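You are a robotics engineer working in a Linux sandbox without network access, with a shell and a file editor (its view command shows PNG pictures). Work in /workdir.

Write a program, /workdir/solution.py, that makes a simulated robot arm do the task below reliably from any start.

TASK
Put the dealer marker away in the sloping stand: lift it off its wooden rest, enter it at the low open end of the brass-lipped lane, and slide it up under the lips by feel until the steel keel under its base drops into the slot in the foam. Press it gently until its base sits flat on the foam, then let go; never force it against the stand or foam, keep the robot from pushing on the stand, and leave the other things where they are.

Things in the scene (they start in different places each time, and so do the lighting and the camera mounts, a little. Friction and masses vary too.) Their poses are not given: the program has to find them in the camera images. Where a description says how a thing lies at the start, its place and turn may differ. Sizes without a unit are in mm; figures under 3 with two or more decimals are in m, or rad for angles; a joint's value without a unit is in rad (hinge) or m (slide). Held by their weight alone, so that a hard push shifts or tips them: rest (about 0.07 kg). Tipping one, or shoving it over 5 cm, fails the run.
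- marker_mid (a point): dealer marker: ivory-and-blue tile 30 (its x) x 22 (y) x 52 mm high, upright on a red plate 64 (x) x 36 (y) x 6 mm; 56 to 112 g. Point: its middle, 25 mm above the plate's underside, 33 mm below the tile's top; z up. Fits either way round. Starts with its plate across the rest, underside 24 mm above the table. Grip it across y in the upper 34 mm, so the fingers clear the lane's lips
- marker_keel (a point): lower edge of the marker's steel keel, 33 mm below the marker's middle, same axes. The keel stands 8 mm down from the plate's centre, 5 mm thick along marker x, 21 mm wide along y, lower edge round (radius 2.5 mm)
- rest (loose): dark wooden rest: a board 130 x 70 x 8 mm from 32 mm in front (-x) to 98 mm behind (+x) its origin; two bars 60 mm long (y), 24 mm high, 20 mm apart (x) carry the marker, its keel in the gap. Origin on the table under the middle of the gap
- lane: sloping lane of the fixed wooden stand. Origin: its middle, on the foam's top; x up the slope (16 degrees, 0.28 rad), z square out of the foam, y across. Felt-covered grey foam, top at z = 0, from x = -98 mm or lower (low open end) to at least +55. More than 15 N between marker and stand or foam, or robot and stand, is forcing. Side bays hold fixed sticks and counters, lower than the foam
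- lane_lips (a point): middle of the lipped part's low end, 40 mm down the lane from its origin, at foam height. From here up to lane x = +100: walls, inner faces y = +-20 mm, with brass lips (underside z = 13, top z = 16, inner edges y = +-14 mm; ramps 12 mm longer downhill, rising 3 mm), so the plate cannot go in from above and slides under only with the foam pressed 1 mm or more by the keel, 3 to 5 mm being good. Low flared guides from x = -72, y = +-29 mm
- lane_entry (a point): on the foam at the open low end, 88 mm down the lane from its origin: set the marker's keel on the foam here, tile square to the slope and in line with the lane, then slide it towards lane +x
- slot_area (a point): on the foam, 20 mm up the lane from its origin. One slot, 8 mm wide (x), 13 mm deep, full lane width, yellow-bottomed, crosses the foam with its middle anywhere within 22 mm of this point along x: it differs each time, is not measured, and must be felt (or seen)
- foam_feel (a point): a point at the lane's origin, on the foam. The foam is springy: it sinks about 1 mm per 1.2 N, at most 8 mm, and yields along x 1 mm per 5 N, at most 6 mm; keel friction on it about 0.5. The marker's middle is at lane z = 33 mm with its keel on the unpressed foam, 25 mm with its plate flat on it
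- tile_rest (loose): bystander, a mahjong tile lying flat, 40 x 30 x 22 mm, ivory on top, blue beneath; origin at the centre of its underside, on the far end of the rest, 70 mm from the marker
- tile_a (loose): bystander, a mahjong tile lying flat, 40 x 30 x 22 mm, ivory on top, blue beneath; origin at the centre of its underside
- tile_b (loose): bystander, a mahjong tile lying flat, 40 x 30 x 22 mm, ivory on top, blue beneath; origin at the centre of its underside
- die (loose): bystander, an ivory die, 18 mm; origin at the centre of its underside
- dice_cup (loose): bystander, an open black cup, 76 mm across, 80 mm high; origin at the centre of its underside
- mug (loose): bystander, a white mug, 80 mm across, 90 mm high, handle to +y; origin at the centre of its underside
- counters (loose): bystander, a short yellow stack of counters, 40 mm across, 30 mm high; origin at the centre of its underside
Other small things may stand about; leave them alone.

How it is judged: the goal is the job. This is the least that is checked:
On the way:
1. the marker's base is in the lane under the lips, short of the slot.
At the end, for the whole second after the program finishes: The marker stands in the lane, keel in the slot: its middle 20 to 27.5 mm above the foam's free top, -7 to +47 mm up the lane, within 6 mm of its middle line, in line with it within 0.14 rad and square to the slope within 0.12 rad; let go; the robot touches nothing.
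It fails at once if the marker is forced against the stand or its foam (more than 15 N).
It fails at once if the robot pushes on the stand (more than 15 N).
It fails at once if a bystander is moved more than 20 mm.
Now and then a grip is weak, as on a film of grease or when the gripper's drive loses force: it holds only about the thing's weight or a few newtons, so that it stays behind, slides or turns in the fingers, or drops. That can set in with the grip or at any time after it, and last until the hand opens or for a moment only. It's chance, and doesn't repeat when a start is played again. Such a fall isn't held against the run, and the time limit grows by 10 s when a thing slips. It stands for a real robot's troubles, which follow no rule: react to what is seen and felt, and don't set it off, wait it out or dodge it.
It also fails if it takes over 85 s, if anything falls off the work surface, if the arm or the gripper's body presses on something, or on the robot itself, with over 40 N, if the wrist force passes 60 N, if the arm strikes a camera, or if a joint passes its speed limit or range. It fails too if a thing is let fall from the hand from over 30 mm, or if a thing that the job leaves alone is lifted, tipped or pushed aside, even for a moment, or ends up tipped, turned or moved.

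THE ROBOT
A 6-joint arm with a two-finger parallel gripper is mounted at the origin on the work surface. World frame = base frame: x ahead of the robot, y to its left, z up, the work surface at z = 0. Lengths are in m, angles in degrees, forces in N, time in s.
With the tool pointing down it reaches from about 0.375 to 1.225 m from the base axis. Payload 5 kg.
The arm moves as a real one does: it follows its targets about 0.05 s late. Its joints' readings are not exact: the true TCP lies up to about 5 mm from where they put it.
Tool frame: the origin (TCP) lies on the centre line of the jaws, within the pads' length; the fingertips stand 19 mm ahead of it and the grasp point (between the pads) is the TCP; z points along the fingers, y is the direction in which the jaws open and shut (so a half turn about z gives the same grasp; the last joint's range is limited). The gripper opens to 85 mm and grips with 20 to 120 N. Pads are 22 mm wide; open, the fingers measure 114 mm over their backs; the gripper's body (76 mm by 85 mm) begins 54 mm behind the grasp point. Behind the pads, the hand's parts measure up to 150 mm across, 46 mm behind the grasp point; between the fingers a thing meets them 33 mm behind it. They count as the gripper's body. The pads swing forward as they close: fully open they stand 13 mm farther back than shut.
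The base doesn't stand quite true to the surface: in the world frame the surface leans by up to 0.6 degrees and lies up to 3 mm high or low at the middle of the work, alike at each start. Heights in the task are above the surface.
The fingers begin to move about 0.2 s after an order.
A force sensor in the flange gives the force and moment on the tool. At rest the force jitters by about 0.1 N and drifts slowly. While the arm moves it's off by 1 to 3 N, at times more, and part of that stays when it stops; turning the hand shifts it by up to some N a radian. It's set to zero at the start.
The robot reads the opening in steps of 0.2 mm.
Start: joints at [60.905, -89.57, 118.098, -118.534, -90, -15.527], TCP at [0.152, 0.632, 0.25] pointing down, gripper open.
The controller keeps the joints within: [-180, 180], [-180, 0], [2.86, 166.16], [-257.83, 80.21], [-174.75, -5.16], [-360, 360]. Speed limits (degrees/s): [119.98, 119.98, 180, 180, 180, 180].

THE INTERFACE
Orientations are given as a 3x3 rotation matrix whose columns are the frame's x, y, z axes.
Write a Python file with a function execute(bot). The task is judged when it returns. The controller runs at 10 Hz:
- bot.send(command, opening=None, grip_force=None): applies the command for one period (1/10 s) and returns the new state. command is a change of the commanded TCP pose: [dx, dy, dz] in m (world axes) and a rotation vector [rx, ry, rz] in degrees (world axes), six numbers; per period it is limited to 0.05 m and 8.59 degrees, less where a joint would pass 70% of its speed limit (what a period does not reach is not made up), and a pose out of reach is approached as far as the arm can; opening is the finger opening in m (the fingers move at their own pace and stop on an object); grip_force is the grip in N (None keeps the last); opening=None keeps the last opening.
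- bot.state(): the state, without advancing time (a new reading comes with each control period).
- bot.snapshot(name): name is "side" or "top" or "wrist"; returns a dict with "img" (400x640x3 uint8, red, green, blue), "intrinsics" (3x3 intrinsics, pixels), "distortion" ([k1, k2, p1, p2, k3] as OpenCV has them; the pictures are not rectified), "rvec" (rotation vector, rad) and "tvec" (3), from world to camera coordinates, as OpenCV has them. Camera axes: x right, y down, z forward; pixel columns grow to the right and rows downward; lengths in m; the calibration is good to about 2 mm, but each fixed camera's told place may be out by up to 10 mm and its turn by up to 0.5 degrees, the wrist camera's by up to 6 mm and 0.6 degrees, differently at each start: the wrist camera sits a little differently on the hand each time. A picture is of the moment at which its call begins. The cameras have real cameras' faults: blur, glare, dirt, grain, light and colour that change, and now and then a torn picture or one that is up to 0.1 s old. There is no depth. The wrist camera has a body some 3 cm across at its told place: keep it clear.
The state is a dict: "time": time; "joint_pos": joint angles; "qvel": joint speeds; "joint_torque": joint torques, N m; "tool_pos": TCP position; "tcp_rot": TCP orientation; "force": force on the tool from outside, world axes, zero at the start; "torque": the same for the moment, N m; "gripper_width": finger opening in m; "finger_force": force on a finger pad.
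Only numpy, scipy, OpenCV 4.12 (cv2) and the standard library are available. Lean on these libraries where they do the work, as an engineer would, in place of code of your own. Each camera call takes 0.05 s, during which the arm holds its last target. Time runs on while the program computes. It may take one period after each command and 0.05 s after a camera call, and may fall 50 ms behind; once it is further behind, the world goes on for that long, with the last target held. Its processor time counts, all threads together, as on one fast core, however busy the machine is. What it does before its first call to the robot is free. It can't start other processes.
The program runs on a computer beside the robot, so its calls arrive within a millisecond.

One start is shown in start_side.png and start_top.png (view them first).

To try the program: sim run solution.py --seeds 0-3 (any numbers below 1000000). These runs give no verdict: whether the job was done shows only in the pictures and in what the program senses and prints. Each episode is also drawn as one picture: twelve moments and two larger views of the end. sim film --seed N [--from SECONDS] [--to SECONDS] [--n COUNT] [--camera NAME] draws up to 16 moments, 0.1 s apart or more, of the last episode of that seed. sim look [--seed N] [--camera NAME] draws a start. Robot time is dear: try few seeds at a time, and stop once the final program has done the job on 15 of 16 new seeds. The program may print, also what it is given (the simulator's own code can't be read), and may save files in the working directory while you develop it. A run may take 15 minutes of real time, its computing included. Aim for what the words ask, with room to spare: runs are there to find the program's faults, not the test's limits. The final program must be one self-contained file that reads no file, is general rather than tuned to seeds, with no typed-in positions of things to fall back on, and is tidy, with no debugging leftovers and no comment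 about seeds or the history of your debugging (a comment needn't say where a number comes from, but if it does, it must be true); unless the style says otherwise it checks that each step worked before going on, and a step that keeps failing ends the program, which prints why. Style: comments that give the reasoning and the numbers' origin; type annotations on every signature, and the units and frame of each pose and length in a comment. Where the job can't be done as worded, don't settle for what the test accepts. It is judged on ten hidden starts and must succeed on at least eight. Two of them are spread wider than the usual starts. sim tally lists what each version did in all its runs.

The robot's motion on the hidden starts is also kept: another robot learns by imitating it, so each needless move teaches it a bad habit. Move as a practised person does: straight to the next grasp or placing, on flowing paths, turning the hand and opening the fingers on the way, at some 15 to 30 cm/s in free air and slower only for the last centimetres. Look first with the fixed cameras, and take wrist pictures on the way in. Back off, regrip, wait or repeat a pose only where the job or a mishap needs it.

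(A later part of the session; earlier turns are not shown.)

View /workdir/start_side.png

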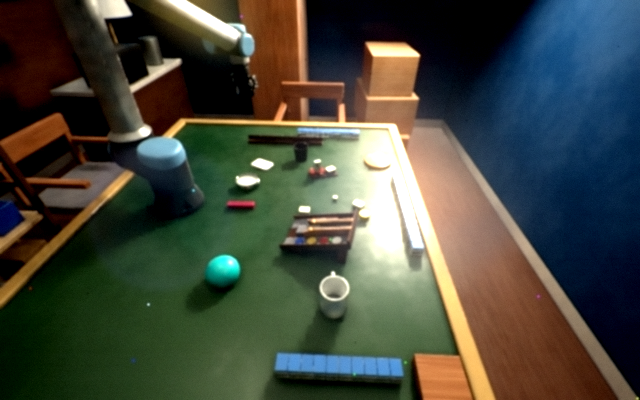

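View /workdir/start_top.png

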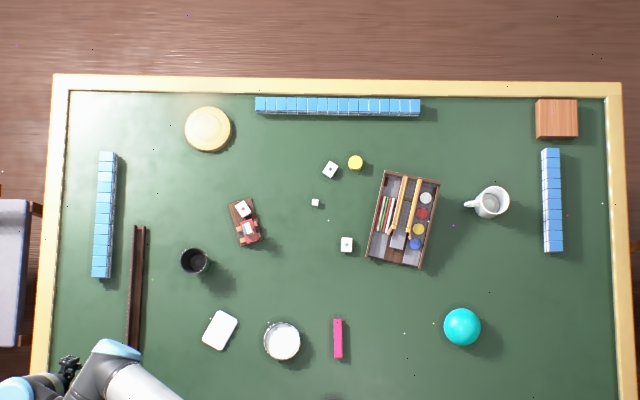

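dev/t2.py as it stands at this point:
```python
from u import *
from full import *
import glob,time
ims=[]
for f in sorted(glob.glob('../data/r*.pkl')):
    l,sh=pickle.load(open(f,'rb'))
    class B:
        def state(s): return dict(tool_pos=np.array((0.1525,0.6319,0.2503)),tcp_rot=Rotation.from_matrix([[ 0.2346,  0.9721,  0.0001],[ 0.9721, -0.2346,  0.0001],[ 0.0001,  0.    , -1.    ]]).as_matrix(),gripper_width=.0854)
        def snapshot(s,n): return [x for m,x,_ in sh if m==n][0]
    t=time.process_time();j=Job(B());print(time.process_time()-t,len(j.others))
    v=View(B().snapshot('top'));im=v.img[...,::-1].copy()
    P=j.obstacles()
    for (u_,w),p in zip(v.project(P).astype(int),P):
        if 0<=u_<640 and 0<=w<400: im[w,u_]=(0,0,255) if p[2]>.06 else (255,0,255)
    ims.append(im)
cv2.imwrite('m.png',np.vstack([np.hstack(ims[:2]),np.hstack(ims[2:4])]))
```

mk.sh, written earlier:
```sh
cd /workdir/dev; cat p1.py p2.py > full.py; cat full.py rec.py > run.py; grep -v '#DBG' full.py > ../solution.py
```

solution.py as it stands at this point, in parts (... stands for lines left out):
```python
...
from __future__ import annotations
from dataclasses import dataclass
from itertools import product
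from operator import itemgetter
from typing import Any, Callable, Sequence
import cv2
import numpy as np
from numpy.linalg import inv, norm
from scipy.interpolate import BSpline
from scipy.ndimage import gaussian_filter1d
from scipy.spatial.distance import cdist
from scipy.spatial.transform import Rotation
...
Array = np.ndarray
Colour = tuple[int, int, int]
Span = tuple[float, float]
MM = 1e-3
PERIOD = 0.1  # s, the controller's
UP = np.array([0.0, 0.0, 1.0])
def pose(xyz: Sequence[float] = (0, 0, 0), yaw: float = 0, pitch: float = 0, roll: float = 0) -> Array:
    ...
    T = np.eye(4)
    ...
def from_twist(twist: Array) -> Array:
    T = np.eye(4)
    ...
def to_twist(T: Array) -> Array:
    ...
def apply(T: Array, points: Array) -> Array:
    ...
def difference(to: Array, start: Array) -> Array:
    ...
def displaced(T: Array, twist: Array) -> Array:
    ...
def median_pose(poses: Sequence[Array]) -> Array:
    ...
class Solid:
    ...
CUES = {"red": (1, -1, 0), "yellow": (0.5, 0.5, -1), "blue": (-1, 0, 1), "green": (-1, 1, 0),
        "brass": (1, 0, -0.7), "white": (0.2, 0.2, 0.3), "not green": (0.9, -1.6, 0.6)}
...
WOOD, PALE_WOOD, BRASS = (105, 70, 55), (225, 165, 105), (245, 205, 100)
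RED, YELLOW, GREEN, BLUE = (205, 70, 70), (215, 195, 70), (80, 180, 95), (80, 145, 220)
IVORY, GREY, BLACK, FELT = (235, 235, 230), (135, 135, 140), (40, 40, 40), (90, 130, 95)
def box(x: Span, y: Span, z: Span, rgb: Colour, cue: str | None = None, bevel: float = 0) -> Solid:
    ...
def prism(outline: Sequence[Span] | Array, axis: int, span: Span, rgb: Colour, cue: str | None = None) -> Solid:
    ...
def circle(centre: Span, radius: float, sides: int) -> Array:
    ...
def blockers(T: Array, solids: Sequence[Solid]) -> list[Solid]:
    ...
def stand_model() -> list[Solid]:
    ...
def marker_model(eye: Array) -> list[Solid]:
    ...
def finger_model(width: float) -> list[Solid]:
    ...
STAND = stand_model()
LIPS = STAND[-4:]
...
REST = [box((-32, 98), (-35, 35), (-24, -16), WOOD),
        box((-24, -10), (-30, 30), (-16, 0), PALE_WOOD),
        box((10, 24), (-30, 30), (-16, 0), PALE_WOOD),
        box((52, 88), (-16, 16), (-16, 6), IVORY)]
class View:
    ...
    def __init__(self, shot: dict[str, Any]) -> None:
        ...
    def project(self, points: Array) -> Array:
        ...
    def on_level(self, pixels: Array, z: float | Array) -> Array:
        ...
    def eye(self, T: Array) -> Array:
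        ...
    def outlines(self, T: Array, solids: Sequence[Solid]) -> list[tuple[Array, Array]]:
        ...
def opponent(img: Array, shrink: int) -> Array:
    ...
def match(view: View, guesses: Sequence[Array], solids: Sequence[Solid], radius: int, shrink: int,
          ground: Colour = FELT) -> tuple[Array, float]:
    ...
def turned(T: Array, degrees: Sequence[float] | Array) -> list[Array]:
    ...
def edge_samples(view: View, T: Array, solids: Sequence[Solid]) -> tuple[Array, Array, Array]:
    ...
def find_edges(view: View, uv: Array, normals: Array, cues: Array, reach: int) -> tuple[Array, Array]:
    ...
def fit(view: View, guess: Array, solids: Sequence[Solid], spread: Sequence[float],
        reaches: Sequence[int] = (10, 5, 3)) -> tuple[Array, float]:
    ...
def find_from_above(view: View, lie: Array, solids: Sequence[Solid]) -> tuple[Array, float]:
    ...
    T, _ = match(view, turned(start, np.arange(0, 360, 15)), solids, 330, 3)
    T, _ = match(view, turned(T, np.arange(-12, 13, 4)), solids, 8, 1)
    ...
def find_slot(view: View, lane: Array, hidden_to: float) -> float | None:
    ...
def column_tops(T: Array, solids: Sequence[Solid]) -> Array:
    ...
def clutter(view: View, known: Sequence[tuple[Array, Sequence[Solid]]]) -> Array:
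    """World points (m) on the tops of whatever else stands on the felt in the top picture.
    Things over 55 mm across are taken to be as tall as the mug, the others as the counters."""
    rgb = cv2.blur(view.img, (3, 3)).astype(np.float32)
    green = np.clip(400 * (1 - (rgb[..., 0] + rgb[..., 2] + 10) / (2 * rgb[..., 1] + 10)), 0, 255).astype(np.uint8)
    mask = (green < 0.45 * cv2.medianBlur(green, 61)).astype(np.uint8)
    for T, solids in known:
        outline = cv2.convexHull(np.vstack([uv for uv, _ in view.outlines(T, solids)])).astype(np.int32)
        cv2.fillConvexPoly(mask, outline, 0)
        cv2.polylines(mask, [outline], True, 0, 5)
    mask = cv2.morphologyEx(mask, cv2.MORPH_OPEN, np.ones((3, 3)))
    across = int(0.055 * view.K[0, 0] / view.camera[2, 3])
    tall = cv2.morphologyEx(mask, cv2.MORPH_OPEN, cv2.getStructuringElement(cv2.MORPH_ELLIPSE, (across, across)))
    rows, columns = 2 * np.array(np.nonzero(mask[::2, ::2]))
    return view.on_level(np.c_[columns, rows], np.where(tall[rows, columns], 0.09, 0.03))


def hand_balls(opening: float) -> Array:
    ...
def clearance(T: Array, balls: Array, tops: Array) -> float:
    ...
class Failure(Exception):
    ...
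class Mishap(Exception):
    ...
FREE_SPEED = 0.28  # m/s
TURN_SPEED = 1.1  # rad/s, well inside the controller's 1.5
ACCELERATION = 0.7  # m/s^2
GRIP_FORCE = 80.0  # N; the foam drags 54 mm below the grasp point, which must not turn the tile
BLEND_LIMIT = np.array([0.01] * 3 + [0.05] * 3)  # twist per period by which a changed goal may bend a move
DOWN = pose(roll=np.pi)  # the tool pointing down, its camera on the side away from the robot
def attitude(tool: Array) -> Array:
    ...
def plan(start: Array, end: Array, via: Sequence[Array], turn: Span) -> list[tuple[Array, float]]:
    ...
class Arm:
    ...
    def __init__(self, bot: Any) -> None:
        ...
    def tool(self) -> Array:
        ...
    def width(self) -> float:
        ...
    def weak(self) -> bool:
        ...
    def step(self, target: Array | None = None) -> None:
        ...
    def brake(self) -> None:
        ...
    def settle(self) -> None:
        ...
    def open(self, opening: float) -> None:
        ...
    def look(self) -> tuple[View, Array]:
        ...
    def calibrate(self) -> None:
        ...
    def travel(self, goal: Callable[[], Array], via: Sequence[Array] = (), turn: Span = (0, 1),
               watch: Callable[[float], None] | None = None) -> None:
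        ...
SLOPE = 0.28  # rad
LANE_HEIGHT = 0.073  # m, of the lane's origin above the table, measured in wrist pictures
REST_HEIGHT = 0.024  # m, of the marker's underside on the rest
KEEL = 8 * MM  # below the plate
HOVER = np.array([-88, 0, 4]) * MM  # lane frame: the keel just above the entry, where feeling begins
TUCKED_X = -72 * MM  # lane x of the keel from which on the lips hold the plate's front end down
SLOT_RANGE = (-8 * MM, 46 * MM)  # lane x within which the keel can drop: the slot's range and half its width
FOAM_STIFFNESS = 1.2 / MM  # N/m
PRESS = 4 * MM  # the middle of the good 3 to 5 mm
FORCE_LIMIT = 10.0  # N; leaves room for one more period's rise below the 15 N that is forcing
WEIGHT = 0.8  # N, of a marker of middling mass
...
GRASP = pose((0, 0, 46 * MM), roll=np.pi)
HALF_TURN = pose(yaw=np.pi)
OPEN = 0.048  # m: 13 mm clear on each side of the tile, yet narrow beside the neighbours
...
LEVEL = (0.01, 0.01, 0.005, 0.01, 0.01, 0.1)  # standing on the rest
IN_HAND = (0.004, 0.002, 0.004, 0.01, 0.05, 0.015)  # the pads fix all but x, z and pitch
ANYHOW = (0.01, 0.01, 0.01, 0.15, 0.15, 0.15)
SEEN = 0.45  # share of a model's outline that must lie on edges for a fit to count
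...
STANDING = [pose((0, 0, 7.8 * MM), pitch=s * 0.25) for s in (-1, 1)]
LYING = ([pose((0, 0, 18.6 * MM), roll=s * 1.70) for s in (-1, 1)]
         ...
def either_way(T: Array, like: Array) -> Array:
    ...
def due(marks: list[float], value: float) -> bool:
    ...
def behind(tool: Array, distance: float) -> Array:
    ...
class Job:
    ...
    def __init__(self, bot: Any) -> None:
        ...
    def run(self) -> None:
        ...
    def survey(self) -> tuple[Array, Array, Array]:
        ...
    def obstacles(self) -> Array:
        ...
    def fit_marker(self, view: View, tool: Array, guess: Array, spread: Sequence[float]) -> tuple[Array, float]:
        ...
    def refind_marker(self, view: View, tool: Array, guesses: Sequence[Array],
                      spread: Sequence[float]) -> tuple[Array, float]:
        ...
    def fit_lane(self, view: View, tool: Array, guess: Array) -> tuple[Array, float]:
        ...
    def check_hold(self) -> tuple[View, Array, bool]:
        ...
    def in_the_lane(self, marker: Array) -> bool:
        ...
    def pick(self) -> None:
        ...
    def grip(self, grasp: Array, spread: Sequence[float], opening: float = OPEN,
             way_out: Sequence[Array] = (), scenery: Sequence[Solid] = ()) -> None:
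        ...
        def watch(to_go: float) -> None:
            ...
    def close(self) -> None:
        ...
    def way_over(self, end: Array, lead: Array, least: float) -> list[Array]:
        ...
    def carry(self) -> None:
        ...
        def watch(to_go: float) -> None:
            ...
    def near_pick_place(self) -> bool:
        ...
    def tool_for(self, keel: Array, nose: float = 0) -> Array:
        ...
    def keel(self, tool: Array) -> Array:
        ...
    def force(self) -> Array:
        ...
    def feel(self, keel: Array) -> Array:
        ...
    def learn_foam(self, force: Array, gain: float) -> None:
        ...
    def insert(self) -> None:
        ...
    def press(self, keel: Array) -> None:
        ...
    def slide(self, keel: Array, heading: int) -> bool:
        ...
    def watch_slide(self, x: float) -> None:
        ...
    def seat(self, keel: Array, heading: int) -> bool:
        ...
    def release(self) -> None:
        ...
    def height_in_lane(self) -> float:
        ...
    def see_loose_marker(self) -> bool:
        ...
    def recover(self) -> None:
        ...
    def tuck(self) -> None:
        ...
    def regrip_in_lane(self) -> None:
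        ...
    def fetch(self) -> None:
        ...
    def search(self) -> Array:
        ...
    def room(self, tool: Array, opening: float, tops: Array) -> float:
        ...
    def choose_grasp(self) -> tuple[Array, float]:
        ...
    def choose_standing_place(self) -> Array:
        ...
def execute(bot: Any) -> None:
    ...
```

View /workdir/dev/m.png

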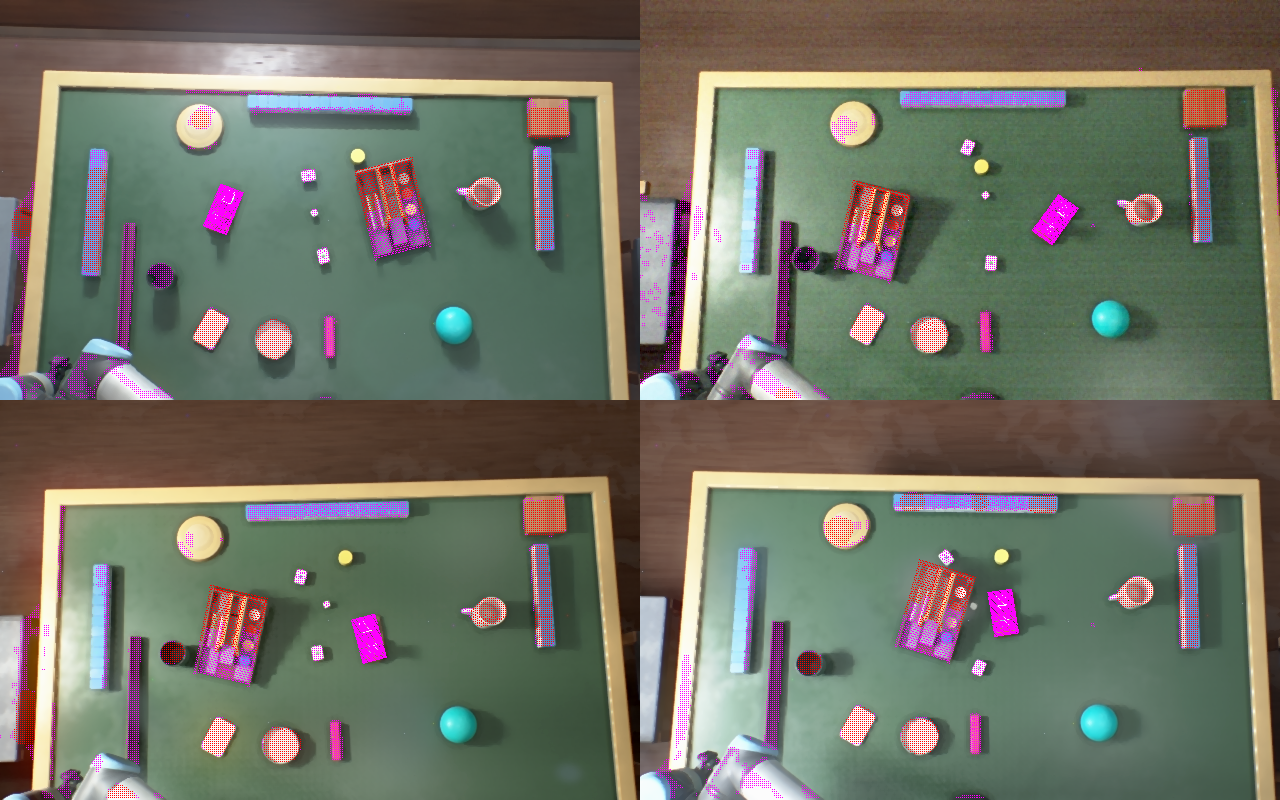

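```bash
cd /workdir/dev; python3 - <<'E'
s=open('p2.py').read()
s=s.replace("(rgb[..., 0] + rgb[..., 2] + 10) / (2 * rgb[..., 1] + 10)","(rgb[..., ::2].max(2) + 5) / (rgb[..., 1] + 5)")
s=s.replace("green < 0.45 *","green < 0.4 *")
s=s.replace("    mask = cv2.morphologyEx(mask, cv2.MORPH_OPEN, np.ones((3, 3)))\n","    mask = cv2.morphologyEx(cv2.morphologyEx(mask, cv2.MORPH_OPEN, np.ones((3, 3))), cv2.MORPH_CLOSE, np.ones((7, 7)))\n")
open('p2.py','w').write(s)
E
sh mk.sh; python3 t2.py >/dev/null; cd ..; sim run dev/run.py --seeds 5-8 > dev/o.txt; grep -v '^ *[0-9]*\.[0-9][0-9] \[' dev/o.txt
```

View /workdir/dev/m.png

```text
seed 5: ran (16.47 s, 0.23 s of it while the program computed)
  peaks (forces smoothed over 0.04 s; joint_speed as a share of its limit): {'wrist_N': 9.29, 'joint_speed': 0.36}
  printed:
    calib 0.7604166666666666 [1.28 2.08 2.68]
    top 0.7787274122238159 0.7930738925933838 [ 0.61  0.24  0.02  0.    0.   -0.66] [ 0.62 -0.25  0.07 -0.02 -0.28 -0.12]
    pick 0.144 0.86 [612.32 236.91  26.08  -0.15   0.11 -36.19]
    pick 0.108 0.95 [611.76 237.61  24.56  -0.21   0.19 -36.45]
    pick 0.054 0.95 [610.92 238.2   22.89  -0.25   0.21 -36.59]
    pick 0.023 0.87 [611.04 238.39  23.14  -0.13   0.17 -36.57]
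    hold 4.83 0.77 [-0.38  0.17  1.3   0.33  2.03 -0.21] 21.0 78
    hold 6.67 0.81 [0.87 0.17 1.69 0.32 0.57 0.02] 21.0 78
    lane 6.67 0.81 [ 628.88 -259.98   77.82   -1.09  -15.9    -8.18]
    hold 6.92 0.83 [0.72 0.03 1.54 0.34 0.72 0.06] 21.0 78
    lane 6.92 0.81 [ 629.09 -260.03   77.99   -1.24  -15.91   -8.56]
    hold 7.17 0.83 [ 0.75 -0.03  1.52  0.2   0.6  -0.01] 21.0 78
    lane 7.17 0.86 [ 629.25 -259.28   76.69   -1.55  -15.84   -8.24]
    hold 7.53 0.89 [ 0.59 -0.09  1.09  0.24  0.73  0.14] 21.0 78
    lane 7.53 0.82 [ 629.32 -258.63   76.05   -1.65  -15.73   -7.97]
    hold 7.88 0.82 [ 0.69 -0.01  1.6   0.2   0.63  0.06] 21.0 78
    lane 7.88 0.76 [ 629.31 -258.64   76.31   -1.88  -15.7    -8.05]
    At 8.6 s: the marker catches.
    hold 8.72 0.8 [ 0.65 -0.01  1.65  0.19  0.42  0.06] 21.0 79
    hold 9.78 0.79 [-0.17 -0.23 -0.59  0.16  0.29 -0.01] 21.0 78
    loose 0.69
    free [-67.55  -0.21   7.23   0.44  -0.69   0.79]
    hold 11.78 0.76 [-0.03 -0.14  1.73  0.03 -1.83  0.06] 21.0 82
    lane 11.78 0.68 [ 629.4  -258.21   76.52   -2.05  -15.65   -7.79]
    slot 0.021
    hold 12.32 0.73 [-0.69 -0.04  0.37  0.13 -0.76  0.19] 21.0 82
    lane 12.32 0.76 [ 629.31 -258.07   76.7    -2.    -15.7    -7.67]
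    slot 0.0225
    hold 12.88 0.86 [-0.74 -0.08  0.54  0.23 -0.37  0.4 ] 21.0 82
    lane 12.88 0.79 [ 628.96 -257.91   76.76   -1.97  -15.69   -7.59]
    slot None
    loose 0.76
    free [16.75 -1.13 -2.43 -0.61 -0.95  2.99]
    The marker is seated in the lane.
    rec 186837
seed 6: ran (16.99 s, 0.19 s of it while the program computed)
  peaks (forces smoothed over 0.04 s; joint_speed as a share of its limit): {'wrist_N': 11.59, 'joint_speed': 0.35}
  printed:
    calib 0.875 [-2.01  2.42 -3.78]
    top 0.7651408314704895 0.735753059387207 [ 0.69 -0.12  0.02  0.    0.   -0.23] [ 0.52  0.27  0.07 -0.01 -0.28 -0.07]
    pick 0.168 0.92 [ 688.41 -115.02   26.55   -0.25    0.05  -23.62]
    pick 0.106 0.93 [ 687.2  -114.72   25.47   -0.27    0.13  -23.28]
    pick 0.055 0.9 [ 686.81 -114.61   24.72   -0.17    0.17  -23.44]
    pick 0.023 0.91 [ 686.93 -114.76   24.89   -0.13    0.17  -23.46]
    hold 5.69 0.73 [0.28 0.01 0.57 0.21 0.72 0.01] 21.0 78
    hold 7.54 0.7 [-0.39  0.03  0.48  0.14  1.52 -0.04] 21.0 78
    lane 7.54 0.7 [522.77 271.45  75.55  -1.12 -16.06  -3.83]
    hold 7.69 0.75 [ 0.63  0.13  1.03  0.    0.76 -0.08] 21.0 78
    lane 7.69 0.69 [523.17 271.53  75.46  -1.31 -16.09  -4.01]
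    hold 8.04 0.76 [ 0.39 -0.05  0.09  0.14 -0.07  0.06] 21.0 78
    lane 8.04 0.85 [523.75 270.83  75.83  -1.43 -16.02  -4.29]
    hold 8.39 0.75 [ 0.11 -0.26 -0.77  0.03 -0.86 -0.09] 21.0 78
    lane 8.39 0.82 [524.23 270.21  75.74  -1.39 -15.96  -4.56]
    hold 8.74 0.73 [-0.19  0.09  0.65  0.02  1.39 -0.01] 21.0 78
    lane 8.74 0.8 [524.21 270.09  75.96  -1.45 -15.9   -4.61]
    At 9.5 s: the marker catches.
    hold 9.59 0.73 [-0.72 -0.29 -0.75  0.07  0.58 -0.15] 21.0 79
    hold 10.64 0.66 [-0.    0.12  0.06  0.09  0.41 -0.37] 21.0 78
    loose 0.89
    free [-66.86  -0.09   8.12   0.81  -0.19  -1.41]
    hold 12.64 0.77 [-1.9  -0.78 -1.32 -0.17 -1.27 -0.4 ] 20.8 82
    lane 12.64 0.78 [524.24 270.1   76.44  -1.56 -15.82  -4.56]
    slot 0.008
    hold 13.19 0.76 [-2.29 -0.31 -1.33 -0.26 -0.8  -0.46] 20.8 82
    lane 13.19 0.78 [523.99 270.04  76.36  -1.44 -15.86  -4.41]
    slot None
    loose 0.65
    free [ 3.5  -1.51 -2.67 -1.48 -0.03  1.46]
    The marker is seated in the lane.
    rec 182828
seed 7: ran (13.67 s, 0.22 s of it while the program computed)
  peaks (forces smoothed over 0.04 s; joint_speed as a share of its limit): {'wrist_N': 8.35, 'joint_speed': 0.31}
  printed:
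    calib 0.8865979381443299 [-1.98 -1.05 -1.3 ]
    top 0.7999123930931091 0.7815538048744202 [0.65 0.14 0.02 0.   0.   0.23] [ 0.57 -0.11  0.07 -0.02 -0.28 -0.16]
    pick 0.144 0.92 [647.96 139.12  23.86  -0.24   0.2    7.03]
    pick 0.108 0.96 [647.15 139.21  22.85  -0.37   0.36   7.  ]
    pick 0.055 0.9 [646.78 139.48  22.94  -0.56   0.5    7.38]
    pick 0.023 0.87 [646.83 139.52  22.89  -0.25   0.54   7.26]
    hold 4.92 0.85 [0.12 0.27 1.95 0.14 2.28 0.15] 21.0 78
    hold 6.07 0.84 [ 0.07  0.25  1.19  0.19  1.32 -0.01] 21.0 78
    lane 6.07 0.74 [ 565.06 -107.56   77.43   -1.62  -15.92   -9.5 ]
    hold 6.32 0.8 [ 0.64  0.07  2.06  0.1   1.56 -0.12] 21.0 78
    lane 6.32 0.82 [ 564.79 -107.51   76.85   -1.97  -15.9    -9.67]
    hold 6.57 0.77 [ 0.26 -0.24  1.88  0.01  1.83  0.03] 21.0 78
    lane 6.57 0.85 [ 565.03 -107.06   75.83   -2.41  -15.73   -9.63]
    hold 6.92 0.82 [ 0.01 -0.22  0.76 -0.05  0.8   0.09] 21.0 78
    lane 6.92 0.84 [ 565.33 -106.6    75.55   -2.51  -15.68   -9.38]
    hold 7.27 0.76 [ 0.04 -0.12  1.45 -0.06  1.61  0.24] 21.0 78
    lane 7.27 0.81 [ 565.48 -106.61   75.79   -2.66  -15.55   -9.45]
    hold 8.42 0.81 [ 0.16  0.04  0.83 -0.03  0.71 -0.27] 21.0 79
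    lane 8.42 0.78 [ 565.62 -106.65   76.12   -2.79  -15.51   -9.5 ]
    slot None
    hold 8.97 0.79 [-0.03 -0.38 -0.07 -0.21 -0.13 -0.31] 21.0 79
    lane 8.97 0.74 [ 565.43 -106.7    76.08   -2.75  -15.5    -9.36]
    slot 0.034
    hold 9.52 0.79 [-0.06 -0.11 -0.38 -0.28 -0.35 -0.28] 21.0 79
    lane 9.52 0.8 [ 565.25 -106.83   76.15   -2.68  -15.56   -9.29]
    slot 0.0345
    hold 10.07 0.75 [-0.11 -0.08 -0.14 -0.19  0.02 -0.24] 21.0 79
    lane 10.07 0.77 [ 565.07 -106.96   76.36   -2.71  -15.57   -9.21]
    slot None
    loose 0.67
    free [30.   -1.13 -1.67 -0.81 -0.14  1.41]
    The marker is seated in the lane.
    rec 183838
seed 8: ran (15.57 s, 0.22 s of it while the program computed)
  peaks (forces smoothed over 0.04 s; joint_speed as a share of its limit): {'wrist_N': 6.61, 'joint_speed': 0.34}
  printed:
    calib 0.6842105263157895 [-3.93 -1.76 -0.69]
    top 0.7488595247268677 0.7410888075828552 [ 0.59 -0.28  0.02  0.    0.   -0.14] [ 0.57  0.25  0.07  0.03 -0.28  0.19]
    pick 0.162 0.93 [ 590.18 -280.46   26.58   -0.52   -0.04  -16.51]
    pick 0.104 0.91 [ 589.62 -279.58   26.02   -0.68    0.11  -16.41]
    pick 0.054 0.95 [ 589.5  -279.13   25.96   -0.71    0.23  -16.78]
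    pick 0.023 0.92 [ 589.28 -279.2    25.58   -0.82    0.18  -16.42]
    hold 6.12 0.67 [-1.41 -0.64 -0.67 -0.29  1.01 -0.42] 21.0 78
    hold 8.07 0.82 [ 0.78  0.4   1.93 -0.31  1.04 -0.15] 21.0 78
    lane 8.07 0.82 [576.48 258.7   74.15   1.1  -15.99  10.2 ]
    hold 8.32 0.78 [ 1.15  0.11  2.8  -0.31  0.38  0.1 ] 21.0 78
    lane 8.32 0.69 [576.45 258.41  75.07   0.74 -16.04  10.12]
    hold 8.57 0.81 [ 0.18 -0.09  0.63 -0.34  0.79 -0.21] 21.0 78
    lane 8.57 0.84 [576.83 257.43  75.5    0.36 -15.96   9.65]
    hold 8.92 0.84 [ 0.57  0.11  1.98 -0.3   1.13 -0.21] 21.0 78
    lane 8.92 0.83 [577.17 257.06  75.64   0.35 -15.83   9.27]
    hold 9.27 0.86 [ 0.1  -0.23  0.85 -0.44  1.05 -0.19] 21.0 78
    lane 9.27 0.81 [577.21 257.11  75.95   0.18 -15.83   9.14]
    hold 10.42 0.81 [-0.3  -0.06  0.62 -0.29  1.3  -0.12] 21.0 79
    lane 10.42 0.77 [577.32 257.31  76.14   0.01 -15.81   9.14]
    slot 0.0245
    hold 10.97 0.87 [ 0.07 -0.    0.71 -0.34 -0.47 -0.1 ] 21.0 79
    lane 10.97 0.76 [577.05 257.4   75.99   0.13 -15.8    9.27]
    slot 0.025500000000000002
    hold 11.52 0.81 [-0.66 -0.1  -0.83 -0.41  0.69 -0.08] 21.0 79
    lane 11.52 0.79 [576.97 257.46  75.95   0.19 -15.86   9.33]
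    slot 0.027
    hold 12.07 0.81 [-0.76  0.   -0.96 -0.38  0.79 -0.12] 21.0 79
    lane 12.07 0.77 [576.8  257.51  75.96   0.21 -15.84   9.36]
    slot None
    loose 0.64
    free [20.19 -0.9  -2.52 -0.21  0.31  2.34]
    The marker is seated in the lane.
    rec 187305
seed 5 drawn, picture: /workdir/pics/film_12_5.png
seed 6 drawn, picture: /workdir/pics/film_12_6.png
seed 7 drawn, picture: /workdir/pics/film_12_7.png
seed 8 drawn, picture: /workdir/pics/film_12_8.png
4 run
```

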